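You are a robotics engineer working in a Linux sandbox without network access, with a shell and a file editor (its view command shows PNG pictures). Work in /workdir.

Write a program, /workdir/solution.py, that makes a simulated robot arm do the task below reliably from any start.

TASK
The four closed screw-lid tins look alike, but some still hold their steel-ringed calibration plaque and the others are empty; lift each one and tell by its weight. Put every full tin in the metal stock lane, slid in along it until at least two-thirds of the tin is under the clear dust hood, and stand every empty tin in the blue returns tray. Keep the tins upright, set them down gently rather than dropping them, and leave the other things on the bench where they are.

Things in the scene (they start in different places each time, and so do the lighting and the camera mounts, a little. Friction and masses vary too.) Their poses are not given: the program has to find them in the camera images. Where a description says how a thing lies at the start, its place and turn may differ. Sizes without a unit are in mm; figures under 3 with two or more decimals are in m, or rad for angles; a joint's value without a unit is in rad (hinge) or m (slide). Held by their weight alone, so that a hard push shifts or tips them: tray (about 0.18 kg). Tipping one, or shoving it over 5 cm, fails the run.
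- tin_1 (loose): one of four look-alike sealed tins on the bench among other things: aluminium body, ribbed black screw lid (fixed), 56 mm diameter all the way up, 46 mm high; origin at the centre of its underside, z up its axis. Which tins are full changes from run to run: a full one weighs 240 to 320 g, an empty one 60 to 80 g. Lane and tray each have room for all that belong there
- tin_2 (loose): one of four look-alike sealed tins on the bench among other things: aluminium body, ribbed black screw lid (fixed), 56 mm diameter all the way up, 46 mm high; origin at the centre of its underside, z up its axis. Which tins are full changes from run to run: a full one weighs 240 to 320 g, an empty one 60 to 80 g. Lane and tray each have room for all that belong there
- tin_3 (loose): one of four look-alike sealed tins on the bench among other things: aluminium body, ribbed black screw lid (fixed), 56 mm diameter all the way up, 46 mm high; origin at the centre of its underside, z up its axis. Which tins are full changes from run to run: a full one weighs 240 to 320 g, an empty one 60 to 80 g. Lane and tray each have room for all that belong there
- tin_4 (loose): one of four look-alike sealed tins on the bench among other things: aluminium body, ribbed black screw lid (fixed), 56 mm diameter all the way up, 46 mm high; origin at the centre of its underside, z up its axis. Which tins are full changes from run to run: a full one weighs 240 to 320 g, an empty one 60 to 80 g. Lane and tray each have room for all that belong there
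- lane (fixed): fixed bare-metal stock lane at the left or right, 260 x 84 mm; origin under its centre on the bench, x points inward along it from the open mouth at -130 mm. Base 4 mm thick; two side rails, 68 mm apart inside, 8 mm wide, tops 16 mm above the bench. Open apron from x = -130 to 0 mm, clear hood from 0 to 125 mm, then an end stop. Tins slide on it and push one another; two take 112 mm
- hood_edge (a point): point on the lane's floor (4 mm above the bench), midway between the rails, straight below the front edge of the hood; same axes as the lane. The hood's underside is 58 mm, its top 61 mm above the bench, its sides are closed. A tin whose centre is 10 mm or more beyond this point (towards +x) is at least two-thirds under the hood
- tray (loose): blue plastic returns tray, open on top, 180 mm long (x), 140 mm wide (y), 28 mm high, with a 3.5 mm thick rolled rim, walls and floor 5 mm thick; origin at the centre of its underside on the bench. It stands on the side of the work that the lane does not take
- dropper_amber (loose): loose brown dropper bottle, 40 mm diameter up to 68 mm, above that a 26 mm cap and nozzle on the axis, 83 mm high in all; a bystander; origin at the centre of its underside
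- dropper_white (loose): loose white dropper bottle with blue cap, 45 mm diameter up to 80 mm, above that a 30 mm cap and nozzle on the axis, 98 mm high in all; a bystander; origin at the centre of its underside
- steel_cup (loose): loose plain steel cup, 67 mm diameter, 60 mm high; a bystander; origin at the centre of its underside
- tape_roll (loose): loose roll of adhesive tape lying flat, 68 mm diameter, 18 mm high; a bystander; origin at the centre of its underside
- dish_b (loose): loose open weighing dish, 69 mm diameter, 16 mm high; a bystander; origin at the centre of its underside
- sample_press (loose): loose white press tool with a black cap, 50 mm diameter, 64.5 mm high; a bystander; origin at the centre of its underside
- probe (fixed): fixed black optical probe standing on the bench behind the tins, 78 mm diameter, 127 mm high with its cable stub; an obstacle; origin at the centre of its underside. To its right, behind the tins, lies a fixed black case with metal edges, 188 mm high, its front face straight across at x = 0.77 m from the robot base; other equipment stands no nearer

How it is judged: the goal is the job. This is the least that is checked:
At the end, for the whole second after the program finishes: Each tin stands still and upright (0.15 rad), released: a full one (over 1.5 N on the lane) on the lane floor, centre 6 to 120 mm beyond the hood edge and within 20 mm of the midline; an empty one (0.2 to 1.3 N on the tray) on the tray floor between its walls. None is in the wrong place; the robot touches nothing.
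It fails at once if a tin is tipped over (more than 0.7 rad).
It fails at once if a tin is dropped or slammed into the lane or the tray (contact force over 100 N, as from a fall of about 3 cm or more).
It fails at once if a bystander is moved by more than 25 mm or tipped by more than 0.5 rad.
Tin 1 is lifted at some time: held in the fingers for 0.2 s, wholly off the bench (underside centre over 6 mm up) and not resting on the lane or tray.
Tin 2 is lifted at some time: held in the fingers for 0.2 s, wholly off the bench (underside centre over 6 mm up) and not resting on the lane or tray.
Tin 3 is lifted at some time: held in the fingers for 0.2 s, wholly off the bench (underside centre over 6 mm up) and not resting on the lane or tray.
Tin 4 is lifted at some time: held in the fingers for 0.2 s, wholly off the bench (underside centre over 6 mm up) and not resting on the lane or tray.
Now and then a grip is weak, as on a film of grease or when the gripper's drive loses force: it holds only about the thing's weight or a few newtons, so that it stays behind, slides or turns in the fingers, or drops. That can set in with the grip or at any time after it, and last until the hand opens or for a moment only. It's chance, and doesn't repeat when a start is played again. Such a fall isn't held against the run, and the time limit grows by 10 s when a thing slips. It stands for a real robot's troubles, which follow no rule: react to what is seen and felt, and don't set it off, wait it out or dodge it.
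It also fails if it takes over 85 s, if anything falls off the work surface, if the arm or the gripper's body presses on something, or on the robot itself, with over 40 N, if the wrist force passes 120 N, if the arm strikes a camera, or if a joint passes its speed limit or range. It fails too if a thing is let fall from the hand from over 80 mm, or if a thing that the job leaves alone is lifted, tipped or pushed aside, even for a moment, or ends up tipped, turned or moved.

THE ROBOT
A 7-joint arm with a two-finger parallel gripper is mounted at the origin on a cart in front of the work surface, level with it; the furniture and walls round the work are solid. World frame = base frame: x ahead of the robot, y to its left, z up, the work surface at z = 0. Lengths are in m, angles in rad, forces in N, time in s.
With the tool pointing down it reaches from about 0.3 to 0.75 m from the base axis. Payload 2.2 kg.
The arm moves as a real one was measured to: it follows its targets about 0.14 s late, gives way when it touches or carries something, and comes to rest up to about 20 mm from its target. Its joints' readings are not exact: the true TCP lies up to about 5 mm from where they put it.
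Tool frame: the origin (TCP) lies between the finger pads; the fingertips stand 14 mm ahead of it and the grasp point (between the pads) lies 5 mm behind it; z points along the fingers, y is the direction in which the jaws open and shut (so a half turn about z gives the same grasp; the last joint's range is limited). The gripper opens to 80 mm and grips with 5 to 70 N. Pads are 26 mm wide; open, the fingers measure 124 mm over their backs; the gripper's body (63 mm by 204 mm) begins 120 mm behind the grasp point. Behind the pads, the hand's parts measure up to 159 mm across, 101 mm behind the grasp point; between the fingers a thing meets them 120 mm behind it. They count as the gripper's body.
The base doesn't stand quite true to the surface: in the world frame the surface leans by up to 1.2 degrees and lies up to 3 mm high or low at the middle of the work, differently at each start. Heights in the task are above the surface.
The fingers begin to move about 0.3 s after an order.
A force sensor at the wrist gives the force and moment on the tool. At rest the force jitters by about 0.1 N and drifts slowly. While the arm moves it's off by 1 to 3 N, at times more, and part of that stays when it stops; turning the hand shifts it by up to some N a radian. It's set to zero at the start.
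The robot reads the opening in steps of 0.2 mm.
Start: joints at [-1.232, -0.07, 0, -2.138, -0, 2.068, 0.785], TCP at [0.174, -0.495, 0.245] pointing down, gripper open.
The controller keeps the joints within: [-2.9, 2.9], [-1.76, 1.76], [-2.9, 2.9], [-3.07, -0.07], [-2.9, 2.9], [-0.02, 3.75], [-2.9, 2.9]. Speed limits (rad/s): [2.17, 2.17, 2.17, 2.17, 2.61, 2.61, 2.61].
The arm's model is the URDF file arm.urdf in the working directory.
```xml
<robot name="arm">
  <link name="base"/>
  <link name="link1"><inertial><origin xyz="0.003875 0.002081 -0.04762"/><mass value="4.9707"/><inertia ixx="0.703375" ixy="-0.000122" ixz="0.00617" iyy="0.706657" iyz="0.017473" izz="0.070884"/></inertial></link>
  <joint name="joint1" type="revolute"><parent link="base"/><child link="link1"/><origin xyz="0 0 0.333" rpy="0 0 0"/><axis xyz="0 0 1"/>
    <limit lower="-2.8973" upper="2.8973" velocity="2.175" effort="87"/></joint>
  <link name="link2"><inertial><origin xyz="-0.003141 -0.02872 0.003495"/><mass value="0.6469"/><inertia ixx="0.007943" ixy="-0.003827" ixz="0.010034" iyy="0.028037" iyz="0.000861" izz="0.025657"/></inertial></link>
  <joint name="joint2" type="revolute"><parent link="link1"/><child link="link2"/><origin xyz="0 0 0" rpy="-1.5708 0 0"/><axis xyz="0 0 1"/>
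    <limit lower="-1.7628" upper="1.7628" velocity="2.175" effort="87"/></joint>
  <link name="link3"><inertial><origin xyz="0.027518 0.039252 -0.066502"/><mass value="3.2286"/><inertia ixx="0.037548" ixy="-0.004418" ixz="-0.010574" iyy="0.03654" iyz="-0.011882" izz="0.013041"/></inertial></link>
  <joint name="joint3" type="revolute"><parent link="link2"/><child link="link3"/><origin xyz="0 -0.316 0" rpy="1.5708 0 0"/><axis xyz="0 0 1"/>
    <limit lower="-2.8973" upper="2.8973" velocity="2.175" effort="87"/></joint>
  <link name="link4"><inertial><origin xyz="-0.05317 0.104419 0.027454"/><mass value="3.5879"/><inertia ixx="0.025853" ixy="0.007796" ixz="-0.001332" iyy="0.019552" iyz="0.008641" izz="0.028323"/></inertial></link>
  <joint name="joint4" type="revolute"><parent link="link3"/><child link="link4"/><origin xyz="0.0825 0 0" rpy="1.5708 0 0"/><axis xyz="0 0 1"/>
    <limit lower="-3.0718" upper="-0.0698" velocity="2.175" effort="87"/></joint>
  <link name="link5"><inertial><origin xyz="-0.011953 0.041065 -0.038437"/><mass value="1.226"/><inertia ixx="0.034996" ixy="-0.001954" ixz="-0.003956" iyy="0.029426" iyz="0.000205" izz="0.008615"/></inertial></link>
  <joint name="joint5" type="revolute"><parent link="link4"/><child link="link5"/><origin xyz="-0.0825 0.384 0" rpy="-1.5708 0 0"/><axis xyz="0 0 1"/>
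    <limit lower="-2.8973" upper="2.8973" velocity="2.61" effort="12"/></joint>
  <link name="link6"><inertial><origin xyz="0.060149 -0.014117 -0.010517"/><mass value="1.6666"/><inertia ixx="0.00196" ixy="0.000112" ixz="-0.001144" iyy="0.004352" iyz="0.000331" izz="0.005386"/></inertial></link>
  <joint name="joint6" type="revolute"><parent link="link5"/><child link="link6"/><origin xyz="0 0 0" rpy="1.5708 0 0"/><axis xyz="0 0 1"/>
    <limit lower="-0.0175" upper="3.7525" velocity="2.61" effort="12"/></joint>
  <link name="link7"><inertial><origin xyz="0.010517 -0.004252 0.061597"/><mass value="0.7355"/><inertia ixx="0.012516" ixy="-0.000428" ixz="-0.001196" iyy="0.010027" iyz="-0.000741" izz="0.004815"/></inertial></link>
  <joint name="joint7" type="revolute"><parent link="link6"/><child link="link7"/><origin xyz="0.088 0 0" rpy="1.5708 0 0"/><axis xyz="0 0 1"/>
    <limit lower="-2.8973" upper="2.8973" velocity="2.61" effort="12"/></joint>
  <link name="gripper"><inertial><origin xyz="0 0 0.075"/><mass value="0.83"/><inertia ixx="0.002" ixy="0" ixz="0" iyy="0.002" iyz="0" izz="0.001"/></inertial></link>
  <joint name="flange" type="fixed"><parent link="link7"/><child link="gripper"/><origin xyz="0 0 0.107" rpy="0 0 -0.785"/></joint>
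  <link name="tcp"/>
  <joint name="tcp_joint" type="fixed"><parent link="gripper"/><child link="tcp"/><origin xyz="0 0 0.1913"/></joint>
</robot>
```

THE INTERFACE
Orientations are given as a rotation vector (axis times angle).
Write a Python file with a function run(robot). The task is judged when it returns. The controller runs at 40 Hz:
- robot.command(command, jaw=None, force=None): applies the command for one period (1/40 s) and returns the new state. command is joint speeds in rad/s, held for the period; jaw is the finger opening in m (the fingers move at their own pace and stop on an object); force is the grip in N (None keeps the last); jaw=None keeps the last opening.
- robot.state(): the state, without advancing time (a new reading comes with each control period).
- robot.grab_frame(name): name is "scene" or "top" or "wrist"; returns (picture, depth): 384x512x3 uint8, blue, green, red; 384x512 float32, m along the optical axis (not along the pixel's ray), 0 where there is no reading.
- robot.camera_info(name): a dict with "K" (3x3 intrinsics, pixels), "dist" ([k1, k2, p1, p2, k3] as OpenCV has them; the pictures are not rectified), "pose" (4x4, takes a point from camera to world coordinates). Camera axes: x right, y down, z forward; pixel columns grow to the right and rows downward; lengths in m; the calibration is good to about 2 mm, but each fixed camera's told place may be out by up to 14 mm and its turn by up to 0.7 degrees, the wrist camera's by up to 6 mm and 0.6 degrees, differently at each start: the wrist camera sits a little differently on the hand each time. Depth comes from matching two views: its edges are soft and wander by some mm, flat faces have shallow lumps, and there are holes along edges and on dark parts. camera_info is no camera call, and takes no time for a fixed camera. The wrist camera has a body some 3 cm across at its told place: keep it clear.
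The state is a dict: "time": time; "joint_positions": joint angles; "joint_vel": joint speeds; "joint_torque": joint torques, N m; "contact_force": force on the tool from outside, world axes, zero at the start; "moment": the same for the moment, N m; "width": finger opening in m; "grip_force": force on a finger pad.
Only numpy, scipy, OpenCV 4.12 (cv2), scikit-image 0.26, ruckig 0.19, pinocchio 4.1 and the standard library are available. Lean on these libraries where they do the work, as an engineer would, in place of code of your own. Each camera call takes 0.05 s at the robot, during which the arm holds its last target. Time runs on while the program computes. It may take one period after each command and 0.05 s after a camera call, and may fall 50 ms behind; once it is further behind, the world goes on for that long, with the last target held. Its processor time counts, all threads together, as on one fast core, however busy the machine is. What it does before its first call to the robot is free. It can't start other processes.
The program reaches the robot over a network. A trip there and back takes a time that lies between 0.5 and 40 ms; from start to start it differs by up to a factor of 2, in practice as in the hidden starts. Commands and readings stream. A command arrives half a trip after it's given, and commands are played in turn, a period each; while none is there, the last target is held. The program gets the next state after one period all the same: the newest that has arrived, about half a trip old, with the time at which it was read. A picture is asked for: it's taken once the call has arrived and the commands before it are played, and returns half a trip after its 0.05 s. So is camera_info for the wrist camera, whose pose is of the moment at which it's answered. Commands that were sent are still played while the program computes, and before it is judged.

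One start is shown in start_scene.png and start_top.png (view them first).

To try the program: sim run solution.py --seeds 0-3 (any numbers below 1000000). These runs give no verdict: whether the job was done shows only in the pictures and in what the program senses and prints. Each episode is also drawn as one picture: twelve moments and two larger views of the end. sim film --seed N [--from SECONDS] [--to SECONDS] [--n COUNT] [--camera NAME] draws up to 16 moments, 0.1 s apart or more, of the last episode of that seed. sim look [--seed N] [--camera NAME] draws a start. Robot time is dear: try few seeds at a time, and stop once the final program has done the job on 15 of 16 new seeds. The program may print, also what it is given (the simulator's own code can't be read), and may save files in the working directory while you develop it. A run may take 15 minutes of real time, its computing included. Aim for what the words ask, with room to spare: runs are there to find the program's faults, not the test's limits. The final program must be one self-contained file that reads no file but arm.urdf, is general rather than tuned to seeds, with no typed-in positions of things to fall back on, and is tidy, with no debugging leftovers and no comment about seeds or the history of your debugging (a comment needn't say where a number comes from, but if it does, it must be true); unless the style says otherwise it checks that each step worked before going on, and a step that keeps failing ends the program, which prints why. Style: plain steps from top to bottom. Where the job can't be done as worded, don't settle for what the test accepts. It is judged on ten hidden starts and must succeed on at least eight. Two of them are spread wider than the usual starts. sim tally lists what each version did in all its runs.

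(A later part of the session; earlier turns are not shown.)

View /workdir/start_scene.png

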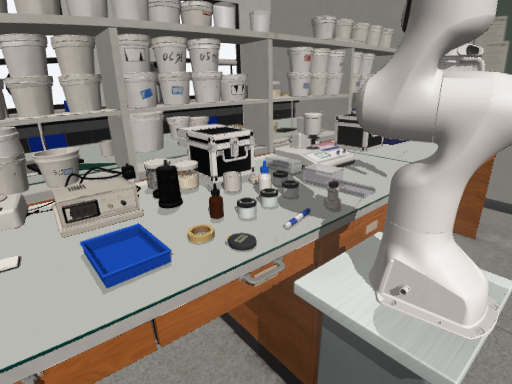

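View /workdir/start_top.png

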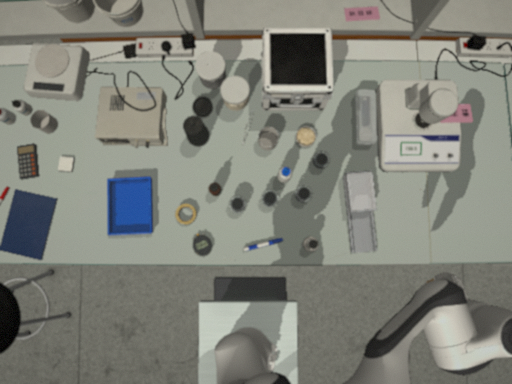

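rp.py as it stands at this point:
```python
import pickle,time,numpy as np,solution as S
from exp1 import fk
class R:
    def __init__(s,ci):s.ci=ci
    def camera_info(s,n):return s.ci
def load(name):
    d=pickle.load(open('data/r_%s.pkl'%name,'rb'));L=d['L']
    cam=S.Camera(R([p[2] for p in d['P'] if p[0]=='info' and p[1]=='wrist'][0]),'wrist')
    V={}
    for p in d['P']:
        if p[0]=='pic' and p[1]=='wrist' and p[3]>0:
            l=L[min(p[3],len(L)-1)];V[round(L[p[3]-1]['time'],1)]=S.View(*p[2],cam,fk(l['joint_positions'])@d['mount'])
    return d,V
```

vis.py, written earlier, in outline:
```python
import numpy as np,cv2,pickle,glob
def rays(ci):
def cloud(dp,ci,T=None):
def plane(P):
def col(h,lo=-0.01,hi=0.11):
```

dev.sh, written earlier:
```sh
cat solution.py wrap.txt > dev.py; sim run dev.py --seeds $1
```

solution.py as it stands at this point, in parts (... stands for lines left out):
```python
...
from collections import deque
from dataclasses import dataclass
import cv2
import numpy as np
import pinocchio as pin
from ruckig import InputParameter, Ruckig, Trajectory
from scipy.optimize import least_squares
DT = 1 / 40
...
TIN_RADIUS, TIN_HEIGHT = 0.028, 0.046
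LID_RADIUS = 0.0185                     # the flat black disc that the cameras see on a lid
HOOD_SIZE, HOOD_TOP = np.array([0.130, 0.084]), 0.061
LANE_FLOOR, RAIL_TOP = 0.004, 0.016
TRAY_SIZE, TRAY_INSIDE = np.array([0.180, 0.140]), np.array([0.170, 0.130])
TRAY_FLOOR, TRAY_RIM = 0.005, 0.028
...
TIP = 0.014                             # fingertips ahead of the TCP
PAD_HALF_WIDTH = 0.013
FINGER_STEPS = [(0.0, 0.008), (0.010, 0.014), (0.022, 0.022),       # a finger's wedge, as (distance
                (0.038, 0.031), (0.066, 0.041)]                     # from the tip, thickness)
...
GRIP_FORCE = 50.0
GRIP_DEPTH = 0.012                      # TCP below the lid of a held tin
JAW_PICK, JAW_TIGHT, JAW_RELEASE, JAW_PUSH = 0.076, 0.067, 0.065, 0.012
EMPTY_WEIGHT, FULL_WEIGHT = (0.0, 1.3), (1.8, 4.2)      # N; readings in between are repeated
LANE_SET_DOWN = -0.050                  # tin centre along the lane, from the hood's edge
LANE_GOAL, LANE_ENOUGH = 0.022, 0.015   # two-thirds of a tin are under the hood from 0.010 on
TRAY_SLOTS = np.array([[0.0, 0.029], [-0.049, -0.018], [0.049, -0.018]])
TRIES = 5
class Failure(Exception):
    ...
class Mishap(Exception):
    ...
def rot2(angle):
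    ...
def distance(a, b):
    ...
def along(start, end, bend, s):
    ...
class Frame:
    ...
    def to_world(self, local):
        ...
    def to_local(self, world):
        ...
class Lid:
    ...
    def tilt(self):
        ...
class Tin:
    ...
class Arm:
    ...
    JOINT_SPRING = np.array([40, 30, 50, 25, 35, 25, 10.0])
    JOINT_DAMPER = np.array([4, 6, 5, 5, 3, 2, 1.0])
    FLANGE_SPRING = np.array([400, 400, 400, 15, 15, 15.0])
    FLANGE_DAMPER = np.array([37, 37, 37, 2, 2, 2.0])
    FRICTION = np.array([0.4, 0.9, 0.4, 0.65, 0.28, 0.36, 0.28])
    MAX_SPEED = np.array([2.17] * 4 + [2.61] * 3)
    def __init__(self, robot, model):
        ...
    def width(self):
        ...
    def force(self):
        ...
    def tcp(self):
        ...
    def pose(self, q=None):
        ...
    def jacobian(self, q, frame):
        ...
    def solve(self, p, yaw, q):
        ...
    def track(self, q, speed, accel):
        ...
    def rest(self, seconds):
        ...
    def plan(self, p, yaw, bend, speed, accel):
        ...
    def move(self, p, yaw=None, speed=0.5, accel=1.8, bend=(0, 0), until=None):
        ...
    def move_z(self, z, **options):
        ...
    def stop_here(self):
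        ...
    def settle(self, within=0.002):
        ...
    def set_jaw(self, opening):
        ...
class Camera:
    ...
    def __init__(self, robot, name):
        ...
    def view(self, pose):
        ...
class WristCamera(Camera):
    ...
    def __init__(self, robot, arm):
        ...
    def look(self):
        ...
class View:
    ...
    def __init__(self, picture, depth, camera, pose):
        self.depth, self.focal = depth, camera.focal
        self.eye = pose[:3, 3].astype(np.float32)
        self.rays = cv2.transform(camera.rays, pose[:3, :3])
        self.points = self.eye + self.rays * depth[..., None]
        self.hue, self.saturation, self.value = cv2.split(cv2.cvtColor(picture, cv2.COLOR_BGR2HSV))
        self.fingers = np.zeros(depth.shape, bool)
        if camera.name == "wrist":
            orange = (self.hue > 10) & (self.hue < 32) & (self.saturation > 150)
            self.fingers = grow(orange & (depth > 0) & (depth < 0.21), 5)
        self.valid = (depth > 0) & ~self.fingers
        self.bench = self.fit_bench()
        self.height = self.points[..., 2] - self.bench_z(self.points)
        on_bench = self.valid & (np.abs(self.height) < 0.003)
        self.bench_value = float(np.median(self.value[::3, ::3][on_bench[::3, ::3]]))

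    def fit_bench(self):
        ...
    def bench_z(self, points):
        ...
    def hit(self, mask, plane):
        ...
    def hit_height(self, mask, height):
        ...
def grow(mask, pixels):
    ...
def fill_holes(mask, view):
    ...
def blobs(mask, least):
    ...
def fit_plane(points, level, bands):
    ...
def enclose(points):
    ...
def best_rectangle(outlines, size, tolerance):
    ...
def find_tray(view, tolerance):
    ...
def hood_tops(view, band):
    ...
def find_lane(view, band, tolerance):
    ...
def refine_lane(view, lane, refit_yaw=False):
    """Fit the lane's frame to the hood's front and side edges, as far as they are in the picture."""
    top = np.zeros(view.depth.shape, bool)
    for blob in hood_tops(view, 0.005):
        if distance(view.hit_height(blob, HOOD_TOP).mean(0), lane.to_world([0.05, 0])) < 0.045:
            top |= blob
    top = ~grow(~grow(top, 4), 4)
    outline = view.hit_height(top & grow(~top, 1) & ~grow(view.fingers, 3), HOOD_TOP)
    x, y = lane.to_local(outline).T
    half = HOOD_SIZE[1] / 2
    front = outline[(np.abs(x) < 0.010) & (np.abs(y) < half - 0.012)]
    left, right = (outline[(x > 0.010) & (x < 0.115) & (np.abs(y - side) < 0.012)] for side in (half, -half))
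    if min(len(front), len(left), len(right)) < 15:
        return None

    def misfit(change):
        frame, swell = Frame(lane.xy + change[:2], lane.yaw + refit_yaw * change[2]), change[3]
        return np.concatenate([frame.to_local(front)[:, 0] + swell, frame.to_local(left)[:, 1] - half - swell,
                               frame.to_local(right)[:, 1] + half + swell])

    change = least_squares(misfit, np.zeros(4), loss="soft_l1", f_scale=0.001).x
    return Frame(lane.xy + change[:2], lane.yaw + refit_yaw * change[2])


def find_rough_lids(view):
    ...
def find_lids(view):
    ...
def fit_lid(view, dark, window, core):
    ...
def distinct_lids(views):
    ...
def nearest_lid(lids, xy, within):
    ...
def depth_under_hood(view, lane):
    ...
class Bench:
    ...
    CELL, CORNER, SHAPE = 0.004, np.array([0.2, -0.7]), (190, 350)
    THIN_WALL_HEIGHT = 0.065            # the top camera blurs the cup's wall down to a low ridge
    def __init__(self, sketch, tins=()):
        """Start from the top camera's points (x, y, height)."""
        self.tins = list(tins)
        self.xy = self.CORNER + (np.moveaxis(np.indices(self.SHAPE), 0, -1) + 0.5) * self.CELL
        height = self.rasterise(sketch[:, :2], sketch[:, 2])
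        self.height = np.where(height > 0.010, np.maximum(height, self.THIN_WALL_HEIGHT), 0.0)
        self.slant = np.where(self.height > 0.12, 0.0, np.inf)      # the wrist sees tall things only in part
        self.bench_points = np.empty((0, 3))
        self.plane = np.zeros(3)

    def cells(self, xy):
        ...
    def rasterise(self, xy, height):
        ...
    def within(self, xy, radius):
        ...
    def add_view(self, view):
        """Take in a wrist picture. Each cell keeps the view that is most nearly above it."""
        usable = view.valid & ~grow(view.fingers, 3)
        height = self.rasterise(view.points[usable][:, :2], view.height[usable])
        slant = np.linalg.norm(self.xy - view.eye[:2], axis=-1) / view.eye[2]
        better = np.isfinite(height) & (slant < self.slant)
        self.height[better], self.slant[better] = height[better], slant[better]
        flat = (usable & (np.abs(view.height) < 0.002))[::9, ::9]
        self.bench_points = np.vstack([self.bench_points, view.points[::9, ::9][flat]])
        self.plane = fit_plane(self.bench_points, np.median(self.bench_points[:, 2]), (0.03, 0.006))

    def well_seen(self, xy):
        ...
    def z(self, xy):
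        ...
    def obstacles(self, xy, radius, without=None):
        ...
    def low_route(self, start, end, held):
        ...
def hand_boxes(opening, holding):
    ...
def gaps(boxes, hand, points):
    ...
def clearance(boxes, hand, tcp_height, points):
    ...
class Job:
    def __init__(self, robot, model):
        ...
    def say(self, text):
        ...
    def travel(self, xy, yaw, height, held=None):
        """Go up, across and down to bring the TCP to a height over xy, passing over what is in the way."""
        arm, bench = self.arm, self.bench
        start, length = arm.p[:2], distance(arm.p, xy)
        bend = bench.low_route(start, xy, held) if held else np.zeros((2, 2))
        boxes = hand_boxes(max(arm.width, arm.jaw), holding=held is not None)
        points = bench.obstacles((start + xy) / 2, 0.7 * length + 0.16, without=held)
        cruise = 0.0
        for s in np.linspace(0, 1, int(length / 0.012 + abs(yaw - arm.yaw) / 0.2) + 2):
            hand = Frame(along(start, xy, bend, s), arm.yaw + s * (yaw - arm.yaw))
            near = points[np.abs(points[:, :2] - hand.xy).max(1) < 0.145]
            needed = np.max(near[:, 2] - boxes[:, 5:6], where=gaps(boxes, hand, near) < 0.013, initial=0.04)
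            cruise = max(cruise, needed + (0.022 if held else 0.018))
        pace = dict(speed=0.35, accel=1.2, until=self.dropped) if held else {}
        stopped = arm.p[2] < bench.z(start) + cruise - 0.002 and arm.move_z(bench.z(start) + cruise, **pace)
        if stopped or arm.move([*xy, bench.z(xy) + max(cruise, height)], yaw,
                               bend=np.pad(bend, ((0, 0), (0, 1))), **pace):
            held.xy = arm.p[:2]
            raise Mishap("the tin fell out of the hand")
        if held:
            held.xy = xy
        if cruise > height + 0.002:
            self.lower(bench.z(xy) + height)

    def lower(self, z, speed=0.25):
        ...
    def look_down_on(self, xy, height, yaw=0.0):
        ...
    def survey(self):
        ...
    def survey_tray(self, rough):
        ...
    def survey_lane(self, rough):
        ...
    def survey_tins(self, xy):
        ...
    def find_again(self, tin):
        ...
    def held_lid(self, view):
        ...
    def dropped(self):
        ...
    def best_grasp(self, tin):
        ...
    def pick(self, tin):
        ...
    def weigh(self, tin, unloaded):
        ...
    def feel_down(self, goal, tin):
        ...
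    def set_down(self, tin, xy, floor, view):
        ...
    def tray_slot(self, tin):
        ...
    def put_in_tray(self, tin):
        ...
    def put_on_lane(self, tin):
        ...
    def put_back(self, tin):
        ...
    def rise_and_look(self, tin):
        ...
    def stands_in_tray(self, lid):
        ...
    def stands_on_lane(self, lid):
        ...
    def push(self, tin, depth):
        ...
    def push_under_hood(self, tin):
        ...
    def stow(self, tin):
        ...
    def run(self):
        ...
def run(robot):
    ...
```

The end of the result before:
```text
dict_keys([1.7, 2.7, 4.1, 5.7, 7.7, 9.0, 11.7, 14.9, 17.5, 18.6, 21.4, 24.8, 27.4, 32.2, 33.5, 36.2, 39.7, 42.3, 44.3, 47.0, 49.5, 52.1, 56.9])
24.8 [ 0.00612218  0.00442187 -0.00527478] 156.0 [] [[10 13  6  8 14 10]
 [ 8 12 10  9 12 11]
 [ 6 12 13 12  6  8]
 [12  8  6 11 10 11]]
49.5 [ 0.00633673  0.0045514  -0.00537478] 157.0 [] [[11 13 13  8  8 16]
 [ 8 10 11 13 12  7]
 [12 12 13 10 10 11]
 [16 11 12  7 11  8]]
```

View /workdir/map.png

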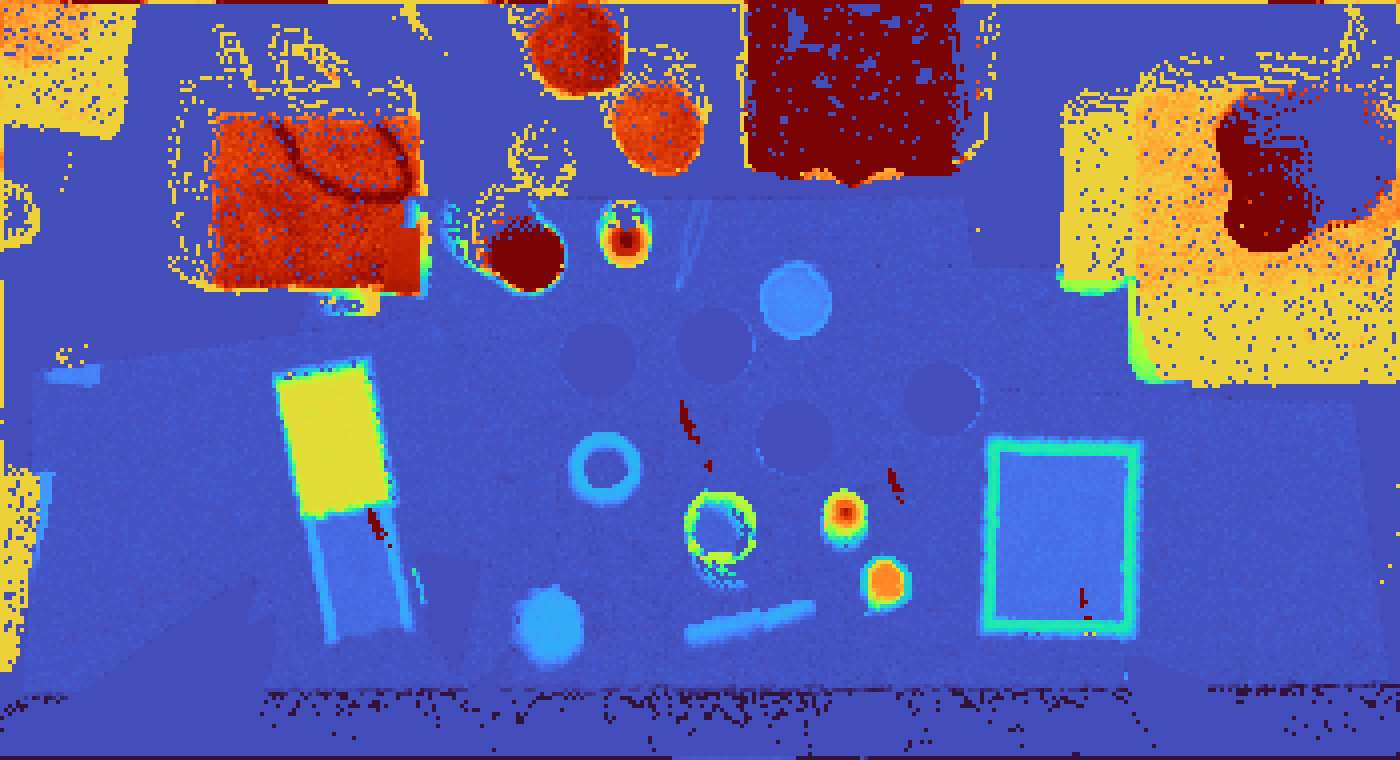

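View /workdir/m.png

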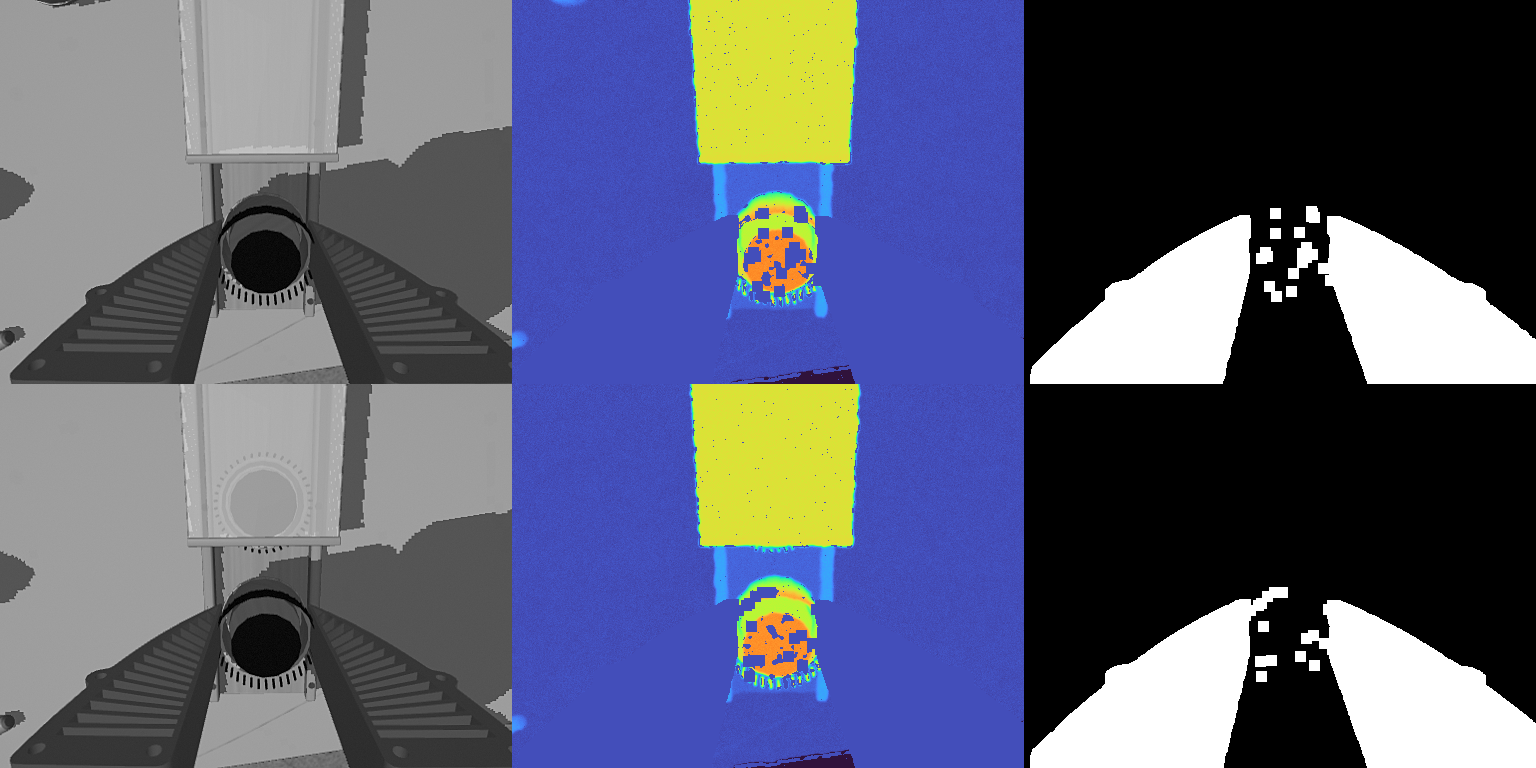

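```bash
cd /workdir; cat > edlib.py <<'E'
s=open('solution.py').read()
def rep(a,b):
    global s
    assert s.count(a)==1,(s.count(a),a)
    s=s.replace(a,b)
def between(a,b,new):
    global s
    i=s.index(a);j=s.index(b,i) if b else len(s)
    s=s[:i]+new+s[j:]
def save(): open('solution.py','w').write(s)
E
python3 - <<'E'
from edlib import *
between("        self.hue, self.saturation, self.value =","        self.valid =",'''        self.value = picture.max(axis=2)
        self.hue, self.saturation, _ = cv2.split(cv2.cvtColor(cv2.blur(picture, (3, 3)), cv2.COLOR_BGR2HSV))
        self.close_by = (depth > 0) & (depth < 0.22)
        orange = (self.hue > 8) & (self.hue < 34) & (self.saturation > 150) & grow(self.close_by, 4)
        self.fingers = grow(sum(blobs(orange, 2000), np.zeros(depth.shape, bool)), 3)
''')
rep("        usable = view.valid & ~grow(view.fingers, 3)\n","        usable = view.valid & ~grow(view.fingers | view.close_by, 9)      # depth smears at the fingers' edges\n")
rep("top & grow(~top, 1) & ~grow(view.fingers, 3)","top & grow(~top, 1) & ~grow(view.fingers, 6)")
save()
E
cat > t5.py <<'E'
from rp import *
import cv2,glob,sys
from vis import col
o=[]
for f in sorted(glob.glob('data/r_*')):
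    n=f[7:12]
    if len(sys.argv)>1 and n not in sys.argv:continue
    d,V=load(n);vs=[v for v in V.values() if v.eye[2]>0.36]
    pl=S.distinct_lids(vs)
    b=S.Bench(np.zeros((1,3)),[S.Tin('',x) for x in pl])
    for v in vs:b.add_view(v)
    o.append(col(b.height[:140][::-1,::-1]))
    print(n,len(pl),[b.well_seen(x) for x in pl],[(t,len(S.find_lids(v))) for t,v in V.items()],min(v.fingers.sum() for v in V.values()))
while len(o)%2:o.append(o[0]*0)
cv2.imwrite('m.png',cv2.resize(np.vstack([np.hstack(o[k:k+2]) for k in range(0,len(o),2)]),None,fx=2.5,fy=2.5,interpolation=cv2.INTER_NEAREST))
E
python3 t5.py
```

View /workdir/m.png

```text
02496 4 [np.True_, np.True_, np.True_, np.True_] [(1.6, 3), (2.8, 4), (4.1, 3), (5.3, 1), (7.1, 1), (9.8, 1), (12.8, 1), (15.7, 1), (20.2, 1), (22.0, 3), (24.7, 2), (27.4, 1), (30.3, 1), (34.8, 1), (36.4, 1), (39.1, 1), (41.8, 1), (44.5, 1), (47.1, 1), (49.9, 1), (52.7, 2), (55.8, 2)] 40977
27488 4 [np.True_, np.True_, np.True_, np.True_] [(1.7, 2), (2.7, 3), (4.1, 4), (5.7, 1), (7.7, 1), (9.0, 1), (11.7, 1), (14.9, 1), (17.5, 1), (18.6, 2), (21.4, 1), (24.8, 1), (27.4, 1), (32.2, 0), (33.5, 1), (36.2, 1), (39.7, 2), (42.3, 2), (44.3, 1), (47.0, 1), (49.5, 1), (52.1, 1), (56.9, 0)] 40812
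31072 4 [np.True_, np.True_, np.True_, np.True_] [(1.3, 1), (2.3, 4), (3.4, 4), (4.6, 0)] 39410
35712 4 [np.True_, np.True_, np.True_, np.True_] [(1.7, 1), (2.9, 4), (4.1, 4), (5.8, 0), (7.7, 1), (10.4, 1), (13.4, 1), (16.1, 1), (20.9, 0), (23.1, 1), (25.8, 1), (28.7, 1), (29.4, 1), (32.1, 1), (35.2, 1), (37.9, 1), (42.7, 0), (45.3, 2), (48.1, 2), (50.6, 2), (53.2, 2), (54.8, 1), (57.5, 1), (59.9, 2), (62.5, 2)] 43141
42880 4 [np.True_, np.True_, np.True_, np.True_] [(1.7, 1), (2.9, 3), (4.2, 2), (5.2, 1)] 39488
```

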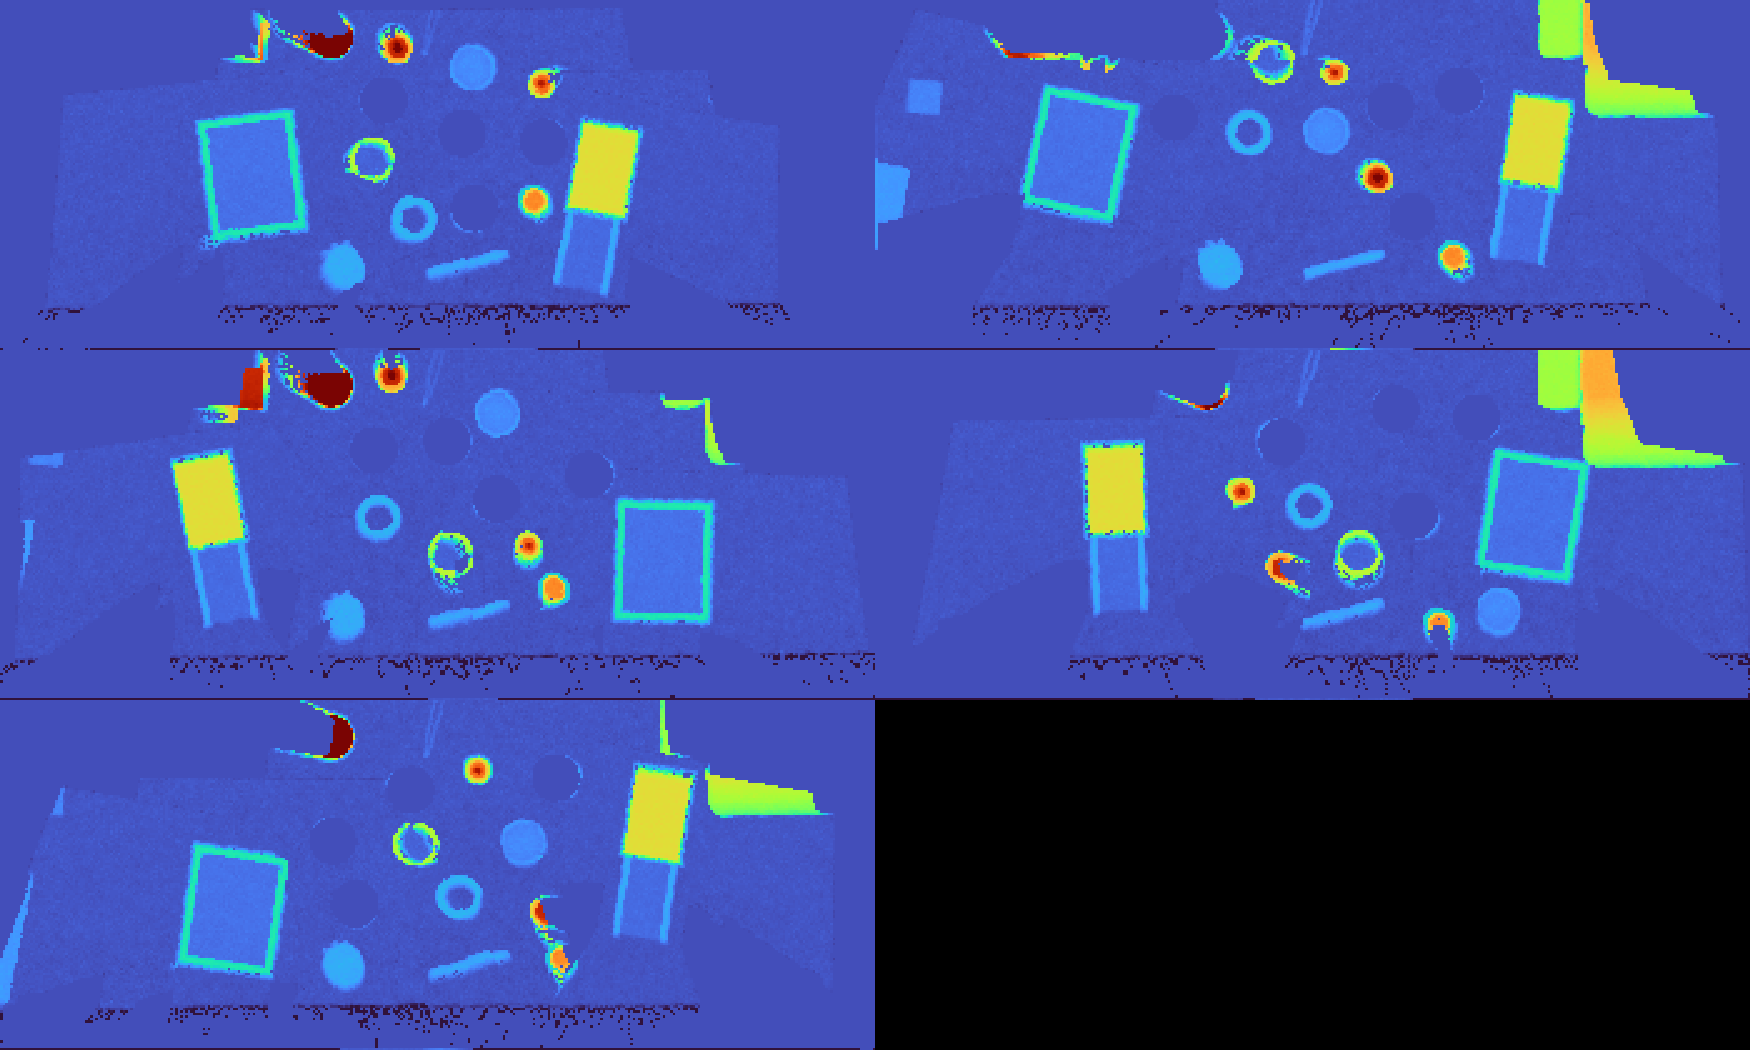

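```bash
cd /workdir; python3 - <<'E'
from edlib import *
rep('''        self.slant = np.where(self.height > 0.12, 0.0, np.inf)      # the wrist sees tall things only in part
''','''        self.tall = np.where(height > 0.070, height, 0.0)       # the wrist may see these only in part
        self.slant = np.full(self.SHAPE, np.inf)
''')
rep("self.height[better], self.slant[better] = height[better], slant[better]","self.height[better], self.slant[better] = np.maximum(height, self.tall)[better], slant[better]")
rep('''        pace = dict(''','''        if held: self.say(f"DBG cruise {cruise*1000-34:.0f} bend {bend.round(2).tolist()}")
        pace = dict(''')
save()
E
sh dev.sh 1 ; sh dev.sh 4-8
```

```text
seed 1: ran (55.4 s, 0.72 s of it while the program computed)
  peaks (forces smoothed over 0.04 s; joint_speed as a share of its limit): {'wrist_N': 5.37, 'joint_speed': 0.66}
  printed:
      4.7 s  found the tray, the lane and four tins
      4.7 s  DBG grasp [0.6   0.102] score 19.4 yaw -0.03 jaw 0.076
      8.9 s  DBG 0.87 N base 0.11 slid -0.3 h 66.1 tilt 0.01 w 0.0526
      8.9 s  tin A weighs 0.87 N: empty
      8.9 s  DBG cruise 68 bend [[0.09, -0.04], [0.0, -0.0]]
     12.0 s  DBG shift [  0.4   0.7 -36.2] inhand [-0.4  0.  12.3] tilt 0.01
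     13.4 s  DBG touch err [ 0.1 -0.3  0.1] F 6.1
     14.6 s  DBG lid h 51.4 tilt 0.02 tray [ 1.1 28.2] lane [-164.8 -666.6]
     14.6 s  tin A stands in the tray
     14.6 s  DBG grasp [ 0.561 -0.242] score 19.4 yaw 0.39 jaw 0.076
     18.8 s  DBG 2.42 N base -0.00 slid -0.2 h 65.7 tilt 0.02 w 0.0526
     18.8 s  tin D weighs 2.42 N: full
     18.8 s  DBG cruise 68 bend [[0.12, 0.03], [-0.06, -0.02]]
     22.3 s  DBG lane moved [-0.7  0.5]
     22.3 s  DBG shift [ -0.    0.4 -26.7] inhand [-0.2  0.1 12.2] tilt 0.02
     23.6 s  DBG touch err [ 0.6  0.  -0.3] F 8.9
     24.8 s  DBG lid h 50.4 tilt 0.02 tray [-40.  704.1] lane [-48.4   0.1]
     28.1 s  DBG pushed to 22.4 jam False F [-0.6 -0.1  0.4]
     29.2 s  tin D stands 22 mm beyond the hood's edge, by sight
     29.2 s  DBG grasp [ 0.614 -0.015] score 21.0 yaw 0.38 jaw 0.076
     33.7 s  DBG 0.61 N base -0.07 slid -0.2 h 66.1 tilt 0.01 w 0.0526
     33.7 s  tin C weighs 0.61 N: empty
     33.7 s  DBG cruise 73 bend [[0.11, -0.07], [-0.04, 0.02]]
     36.7 s  DBG shift [  0.3  -0.1 -35.8] inhand [ 0.1  0.4 12.2] tilt 0.01
     38.1 s  DBG touch err [ 0.1 -0.3  0.1] F 1.3
     39.3 s  DBG lid h 51.4 tilt 0.02 tray [-48.1 -18.7] lane [-223.  -701.2]
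     39.3 s  tin C stands in the tray
     39.3 s  DBG grasp [ 0.522 -0.095] score 20.0 yaw 0.02 jaw 0.076
     44.2 s  DBG 2.86 N base 0.16 slid -0.6 h 65.7 tilt 0.01 w 0.0528
     44.2 s  tin B weighs 2.86 N: full
     44.2 s  DBG cruise 40 bend [[0.26, 0.07], [-0.04, -0.01]]
     47.1 s  DBG lane moved [-0.4  0.3]
     47.1 s  DBG shift [  0.2   0.1 -29.1] inhand [-0.3  0.1 12.6] tilt 0.02
     48.4 s  DBG touch err [ 0.3  0.3 -0.2] F 4.1
     49.6 s  DBG lid h 50.4 tilt 0.01 tray [-40.4 704.3] lane [-48.6   0.4]
     52.9 s  DBG pushed to 22.4 jam False F [-0.7 -0.4  0.5]
     54.0 s  tin B stands 22 mm beyond the hood's edge, by sight
     54.0 s  all four tins are in their places
    data/r_31072.pkl mount [  72.9   -0.9 -171.2]
seed 1 drawn, picture: /workdir/pics/film_40_1.png
1 run
seed 4: ran (54.18 s, 0.82 s of it while the program computed)
  peaks (forces smoothed over 0.04 s; joint_speed as a share of its limit): {'wrist_N': 5.27, 'joint_speed': 0.69}
  printed:
      5.3 s  found the tray, the lane and four tins
      5.3 s  DBG grasp [0.434 0.132] score 20.6 yaw -0.10 jaw 0.076
      9.4 s  DBG 2.81 N base -0.10 slid -0.6 h 65.4 tilt 0.01 w 0.0526
      9.4 s  tin B weighs 2.81 N: full
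      9.4 s  DBG cruise 85 bend [[-0.05, -0.0], [0.14, 0.01]]
     12.7 s  DBG lane moved [-0.2  0.2]
     12.7 s  DBG shift [  1.5  -0.1 -26.5] inhand [-1.2  0.5 12.5] tilt 0.01
     13.9 s  DBG touch err [ 0.4 -0.1  0. ] F 4.9
     15.2 s  DBG lid h 50.4 tilt 0.01 tray [ 133.8 -647.3] lane [-48.8  -0.3]
     18.5 s  DBG pushed to 22.3 jam False F [-0.6  0.2  0.2]
     19.6 s  tin B stands 21 mm beyond the hood's edge, by sight
     19.6 s  DBG grasp [ 0.636 -0.189] score 19.6 yaw -0.09 jaw 0.076
     23.7 s  DBG 0.73 N base 0.22 slid -0.2 h 66.2 tilt 0.01 w 0.0528
     23.7 s  tin D weighs 0.73 N: empty
     23.7 s  DBG cruise 56 bend [[-0.22, -0.08], [-0.05, -0.02]]
     27.2 s  DBG shift [  0.3   0.  -37.1] inhand [-0.1  0.2 12.2] tilt 0.01
     28.6 s  DBG touch err [0.1 0.3 0. ] F 10.1
     29.8 s  DBG lid h 51.3 tilt 0.02 tray [ 0.7 29.5] lane [-194.   674.3]
     29.8 s  tin D stands in the tray
     29.8 s  DBG grasp [0.535 0.168] score 19.4 yaw -0.10 jaw 0.076
     33.9 s  DBG 0.69 N base -0.06 slid -0.5 h 66.2 tilt 0.01 w 0.0529
     33.9 s  tin A weighs 0.69 N: empty
     33.9 s  DBG cruise 73 bend [[-0.06, -0.07], [-0.04, -0.05]]
     36.4 s  DBG shift [  0.7  -0.3 -36.5] inhand [-0.1  0.1 12.5] tilt 0.01
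     37.8 s  DBG touch err [ 0.2  0.4 -0.1] F 5.2
     39.0 s  DBG lid h 51.3 tilt 0.01 tray [-48.5 -16.9] lane [-242.4  627.1]
     39.0 s  tin A stands in the tray
     39.0 s  DBG grasp [0.616 0.043] score 19.2 yaw -0.13 jaw 0.076
     43.3 s  DBG 2.75 N base -0.06 slid -0.2 h 65.6 tilt 0.01 w 0.0526
     43.3 s  tin C weighs 2.75 N: full
     43.3 s  DBG cruise 40 bend [[0.0, -0.0], [-0.04, 0.02]]
     45.9 s  DBG lane moved [-0.3  0.3]
     45.9 s  DBG shift [ -0.5   0.7 -28.2] inhand [ 0.9 -0.  12.2] tilt 0.02
     47.1 s  DBG touch err [ 0.3 -0.3  0. ] F 1.8
     48.3 s  DBG lid h 50.4 tilt 0.01 tray [ 133.5 -647.2] lane [-49.   -0.3]
     51.7 s  DBG pushed to 22.3 jam False F [-0.9  0.2  0.4]
     52.8 s  tin C stands 21 mm beyond the hood's edge, by sight
     52.8 s  all four tins are in their places
    data/r_42880.pkl mount [  69.1   -5.1 -171.2]
seed 5: ran (58.71 s, 1.09 s of it while the program computed)
  peaks (forces smoothed over 0.04 s; joint_speed as a share of its limit): {'wrist_N': 5.86, 'joint_speed': 0.73}
  printed:
      5.4 s  found the tray, the lane and four tins
      5.4 s  DBG grasp [ 0.548 -0.088] score 19.0 yaw 0.04 jaw 0.076
     10.4 s  DBG 0.86 N base 0.04 slid -1.2 h 66.6 tilt 0.01 w 0.0526
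     10.4 s  tin A weighs 0.86 N: empty
     10.4 s  DBG cruise 55 bend [[-0.01, 0.01], [0.0, -0.0]]
     12.9 s  DBG shift [  1.9   0.1 -38.5] inhand [-0.3 -0.6 13.3] tilt 0.01
     14.3 s  DBG touch err [-0.  -0.2  0.6] F 2.9
     15.6 s  DBG lid h 51.4 tilt 0.01 tray [ 0.9 28.2] lane [  49.5 -515.1]
     15.6 s  tin A stands in the tray
     15.6 s  DBG grasp [ 0.425 -0.114] score 17.8 yaw 0.54 jaw 0.076
     19.8 s  DBG 2.95 N base -0.13 slid -1.8 h 66.3 tilt 0.01 w 0.0529
     19.8 s  tin B weighs 2.95 N: full
     19.8 s  DBG cruise 79 bend [[-0.04, -0.0], [-0.04, -0.0]]
     22.9 s  DBG lane moved [-2.1  0.5]
     22.9 s  DBG shift [ -1.7   0.4 -27. ] inhand [-0.5 -0.2 13.7] tilt 0.01
     24.2 s  DBG touch err [0.7 0.2 0.1] F 8.8
     25.6 s  DBG lid h 50.4 tilt 0.02 tray [-170.7  524.7] lane [-48.7   0. ]
     28.9 s  DBG pushed to 22.6 jam False F [-0.5 -0.  -0.1]
     30.4 s  tin B stands 20 mm beyond the hood's edge, by sight
     30.4 s  DBG grasp [0.649 0.073] score 16.1 yaw 1.51 jaw 0.076
     35.6 s  DBG 3.05 N base 0.11 slid -1.1 h 65.9 tilt 0.02 w 0.0528
     35.6 s  tin C weighs 3.05 N: full
     35.6 s  DBG cruise 93 bend [[0.02, 0.03], [0.02, 0.03]]
     39.1 s  DBG lane moved [-0.5  0.1]
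     39.1 s  DBG shift [ -1.1  -0.6 -26.5] inhand [-0.  -0.  13.2] tilt 0.01
     40.3 s  DBG touch err [0.5 0.1 0.6] F 2.9
     41.7 s  DBG lid h 50.5 tilt 0.02 tray [-170.8  524.5] lane [-48.6  -0.2]
     45.1 s  DBG pushed to 22.6 jam False F [-1.  -0.   0.9]
     46.5 s  tin C stands 21 mm beyond the hood's edge, by sight
     46.5 s  DBG grasp [ 0.668 -0.24 ] score 17.4 yaw 0.86 jaw 0.076
     52.2 s  DBG 0.95 N base 0.13 slid -0.7 h 66.4 tilt 0.02 w 0.0529
     52.2 s  tin D weighs 0.95 N: empty
     52.2 s  DBG cruise 73 bend [[0.0, -0.0], [0.0, -0.0]]
     54.7 s  DBG shift [  1.1  -0.3 -35.7] inhand [-0.7  0.3 12.8] tilt 0.01
     56.1 s  DBG touch err [ 0.3 -0.2  0.4] F 1.8
     57.4 s  DBG lid h 51.4 tilt 0.01 tray [-48.3 -19. ] lane [  -4.  -555.4]
     57.4 s  tin D stands in the tray
     57.4 s  all four tins are in their places
    data/r_54688.pkl mount [  66.2   -6.4 -171.2]
seed 6: ran (55.17 s, 0.82 s of it while the program computed)
  peaks (forces smoothed over 0.04 s; joint_speed as a share of its limit): {'wrist_N': 5.46, 'joint_speed': 0.74}
  printed:
      5.8 s  found the tray, the lane and four tins
      5.8 s  DBG grasp [0.461 0.068] score 18.6 yaw -0.25 jaw 0.076
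     10.2 s  DBG 0.82 N base 0.10 slid -1.4 h 66.9 tilt 0.01 w 0.0528
     10.2 s  tin C weighs 0.82 N: empty
     10.2 s  DBG cruise 55 bend [[0.05, -0.0], [0.03, -0.0]]
     12.8 s  DBG shift [  0.9  -1.9 -37.5] inhand [ 0.   0.4 13.3] tilt 0.01
     14.1 s  DBG touch err [0.1 0.3 0.1] F 7.9
     15.4 s  DBG lid h 51.5 tilt 0.02 tray [ 0.7 29.4] lane [-130.8  611.3]
     15.4 s  tin C stands in the tray
     15.4 s  DBG grasp [0.601 0.054] score 18.0 yaw -0.91 jaw 0.076
     19.8 s  DBG 2.74 N base 0.08 slid -1.0 h 66.1 tilt 0.00 w 0.0526
     19.8 s  tin A weighs 2.74 N: full
     19.8 s  DBG cruise 87 bend [[-0.16, 0.04], [-0.07, 0.01]]
     22.8 s  DBG lane moved [-0.1  1.1]
     22.8 s  DBG shift [ -0.9   1.6 -26.5] inhand [ 0.9  0.2 13. ] tilt 0.00
     24.1 s  DBG touch err [ 0.5 -0.4  0.2] F 5.2
     25.4 s  DBG lid h 50.5 tilt 0.01 tray [ 103.9 -578.2] lane [-49.   -0.8]
     28.7 s  DBG pushed to 22.7 jam False F [-0.6  0.   0.1]
     29.9 s  tin A stands 22 mm beyond the hood's edge, by sight
     29.9 s  DBG grasp [ 0.586 -0.154] score 18.2 yaw -0.66 jaw 0.076
     34.0 s  DBG 2.58 N base 0.20 slid -1.0 h 65.5 tilt 0.01 w 0.0526
     34.0 s  tin B weighs 2.58 N: full
     34.0 s  DBG cruise 40 bend [[-0.02, 0.01], [-0.04, 0.02]]
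     35.9 s  DBG lane moved [-0.3  0.4]
     35.9 s  DBG shift [  0.9   1.3 -28.8] inhand [-0.5  0.2 13. ] tilt 0.01
     37.1 s  DBG touch err [ 0.2 -0.4  0.3] F 5.8
     38.4 s  DBG lid h 50.5 tilt 0.01 tray [ 103.9 -578.4] lane [-49.   -0.9]
     41.8 s  DBG pushed to 22.7 jam False F [-0.7  0.3  0.5]
     43.0 s  tin B stands 22 mm beyond the hood's edge, by sight
     43.0 s  DBG grasp [ 0.386 -0.313] score 16.0 yaw 1.32 jaw 0.076
     47.4 s  DBG 1.10 N base 0.11 slid -1.2 h 66.7 tilt 0.01 w 0.0526
     47.4 s  tin D weighs 1.10 N: empty
     47.4 s  DBG cruise 87 bend [[0.18, -0.01], [-0.0, 0.0]]
     51.1 s  DBG shift [ -0.1  -0.8 -36.1] inhand [ 0.4 -0.  13.2] tilt 0.01
     52.5 s  DBG touch err [0.6 0.1 0.1] F 9.1
     53.8 s  DBG lid h 51.5 tilt 0.02 tray [-47.8 -18. ] lane [-180.8  564.9]
     53.8 s  tin D stands in the tray
     53.8 s  all four tins are in their places
    data/r_46528.pkl mount [  71.    -6.8 -171.2]
seed 7: ran (56.56 s, 0.84 s of it while the program computed)
  peaks (forces smoothed over 0.04 s; joint_speed as a share of its limit): {'wrist_N': 5.3, 'joint_speed': 0.71}
  printed:
      6.2 s  found the tray, the lane and four tins
      6.2 s  DBG grasp [0.519 0.046] score 19.4 yaw 0.09 jaw 0.076
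     10.5 s  DBG 3.08 N base 0.02 slid -1.1 h 66.2 tilt 0.02 w 0.0528
     10.5 s  tin C weighs 3.08 N: full
     10.5 s  DBG cruise 49 bend [[-0.03, -0.01], [-0.05, -0.01]]
     12.8 s  DBG lane moved [-0.7  0.9]
     12.8 s  DBG shift [  0.8   0.1 -27.3] inhand [-0.7 -0.2 13.1] tilt 0.02
     14.1 s  DBG touch err [0.2 0.4 0.1] F 9.5
     15.4 s  DBG lid h 50.6 tilt 0.02 tray [ 65.2 629.3] lane [-49.6   0.3]
     18.8 s  DBG pushed to 22.7 jam False F [-0.8  0.1  0.3]
     20.1 s  tin C stands 19 mm beyond the hood's edge, by sight
     20.1 s  DBG grasp [ 0.536 -0.073] score 19.5 yaw 0.26 jaw 0.076
     24.4 s  DBG 1.03 N base 0.12 slid -1.3 h 66.8 tilt 0.02 w 0.0526
     24.4 s  tin B weighs 1.03 N: empty
     24.4 s  DBG cruise 55 bend [[0.02, -0.0], [0.02, -0.0]]
     27.0 s  DBG shift [  0.5   0.3 -37.3] inhand [-0.  -0.1 13.3] tilt 0.02
     28.3 s  DBG touch err [ 0.1 -0.2  0.6] F 7.2
     29.6 s  DBG lid h 51.6 tilt 0.02 tray [-0.  27.6] lane [  46.5 -597.1]
     29.6 s  tin B stands in the tray
     29.6 s  DBG grasp [ 0.642 -0.157] score 19.1 yaw 0.56 jaw 0.076
     33.9 s  DBG 0.81 N base 0.16 slid -0.9 h 66.6 tilt 0.01 w 0.0528
     33.9 s  tin D weighs 0.81 N: empty
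     33.9 s  DBG cruise 74 bend [[-0.08, 0.07], [0.0, -0.0]]
     36.4 s  DBG shift [  0.5   0.1 -32.8] inhand [0.1 0.2 9.4] tilt 0.01
     37.7 s  DBG touch err [ 0.2 -0.4  0.5] F 6.1
     39.0 s  DBG lid h 51.6 tilt 0.01 tray [-49.5 -19.3] lane [  11.2 -655.4]
     39.0 s  tin D stands in the tray
     39.0 s  DBG grasp [ 0.692 -0.073] score 15.1 yaw 2.89 jaw 0.076
     44.1 s  DBG 3.09 N base -0.03 slid -0.8 h 66.0 tilt 0.02 w 0.0511
     44.1 s  tin A weighs 3.09 N: full
     44.1 s  DBG cruise 42 bend [[0.11, 0.07], [-0.15, -0.09]]
     47.9 s  DBG lane moved [-0.4  0.2]
     47.9 s  DBG shift [ -1.1   0.5 -27.8] inhand [ 1.5 -0.1 12.8] tilt 0.02
     49.1 s  DBG touch err [ 0.6 -0.2  0.8] F 4.4
     50.5 s  DBG lid h 50.6 tilt 0.02 tray [ 64.9 628.9] lane [-49.6  -0.2]
     53.9 s  DBG pushed to 22.8 jam False F [-1.4  0.3  1.3]
     55.2 s  tin A stands 19 mm beyond the hood's edge, by sight
     55.2 s  all four tins are in their places
    data/r_88448.pkl mount [  70.9   -3.3 -171.2]
seed 8: ran (54.28 s, 0.91 s of it while the program computed)
  peaks (forces smoothed over 0.04 s; joint_speed as a share of its limit): {'wrist_N': 4.96, 'joint_speed': 0.69}
  printed:
      5.3 s  found the tray, the lane and four tins
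      5.3 s  DBG grasp [0.423 0.196] score 18.9 yaw 0.03 jaw 0.076
      9.4 s  DBG 0.90 N base 0.28 slid -0.6 h 65.1 tilt 0.01 w 0.0528
      9.4 s  tin D weighs 0.90 N: empty
      9.4 s  DBG cruise 55 bend [[0.02, -0.0], [-0.02, 0.0]]
     11.6 s  DBG shift [  0.6   1.1 -36.7] inhand [-0.2 -1.2 12.6] tilt 0.01
     12.9 s  DBG touch err [ 0.1  0.3 -0.1] F 11.4
     14.1 s  DBG lid h 51.4 tilt 0.01 tray [ 0.9 29.5] lane [ 30.5 692.5]
     14.1 s  tin D stands in the tray
     14.1 s  DBG grasp [0.519 0.155] score 17.3 yaw -0.31 jaw 0.076
     18.5 s  DBG 2.80 N base 0.08 slid -0.4 h 65.7 tilt 0.01 w 0.0526
     18.5 s  tin A weighs 2.80 N: full
     18.5 s  DBG cruise 85 bend [[0.05, -0.01], [0.0, -0.0]]
     21.7 s  DBG lane moved [0.3 1.5]
     21.7 s  DBG shift [  0.6   2.7 -27.5] inhand [-0.3 -0.3 12.4] tilt 0.01
     23.0 s  DBG touch err [ 0.5 -0.5  0. ] F 3.1
     24.2 s  DBG lid h 50.5 tilt 0.02 tray [  46.5 -665.8] lane [-48.8  -1.3]
     27.6 s  DBG pushed to 22.2 jam False F [-0.3 -0.2  0.5]
     28.7 s  tin A stands 22 mm beyond the hood's edge, by sight
     28.7 s  DBG grasp [ 0.661 -0.129] score 19.1 yaw -0.19 jaw 0.076
     32.8 s  DBG 0.73 N base -0.03 slid -0.0 h 66.1 tilt 0.01 w 0.0526
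     32.8 s  tin B weighs 0.73 N: empty
     32.8 s  DBG cruise 74 bend [[-0.14, -0.08], [-0.0, -0.0]]
     36.2 s  DBG shift [  0.1   0.5 -35. ] inhand [ 0.1 -0.3 12.1] tilt 0.02
     37.5 s  DBG touch err [ 0.7  0.1 -0.2] F 6.4
     38.8 s  DBG lid h 51.4 tilt 0.00 tray [-47.6 -17.8] lane [-25.7 653.7]
     38.8 s  tin B stands in the tray
     38.8 s  DBG grasp [ 0.61 -0.04] score 19.3 yaw -0.27 jaw 0.076
     43.2 s  DBG 2.34 N base -0.26 slid -0.3 h 65.7 tilt 0.01 w 0.0528
     43.2 s  tin C weighs 2.34 N: full
     43.2 s  DBG cruise 85 bend [[-0.08, 0.05], [-0.03, 0.02]]
     46.0 s  DBG lane moved [-0.3  0.5]
     46.0 s  DBG shift [ -0.5   1.2 -27.5] inhand [ 0.1 -0.1 12.3] tilt 0.01
     47.3 s  DBG touch err [ 0.4 -0.6  0. ] F 2.3
     48.5 s  DBG lid h 50.5 tilt 0.02 tray [  45.6 -665.9] lane [-49.2  -1.2]
     51.8 s  DBG pushed to 22.4 jam False F [-0.7  0.   0.1]
     52.9 s  tin C stands 21 mm beyond the hood's edge, by sight
     52.9 s  all four tins are in their places
    data/r_23104.pkl mount [  72.1   -2.7 -171.2]
seed 4 drawn, picture: /workdir/pics/film_45_4.png
seed 5 drawn, picture: /workdir/pics/film_45_5.png
seed 6 drawn, picture: /workdir/pics/film_45_6.png
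seed 7 drawn, picture: /workdir/pics/film_45_7.png
seed 8 drawn, picture: /workdir/pics/film_45_8.png
5 run
```

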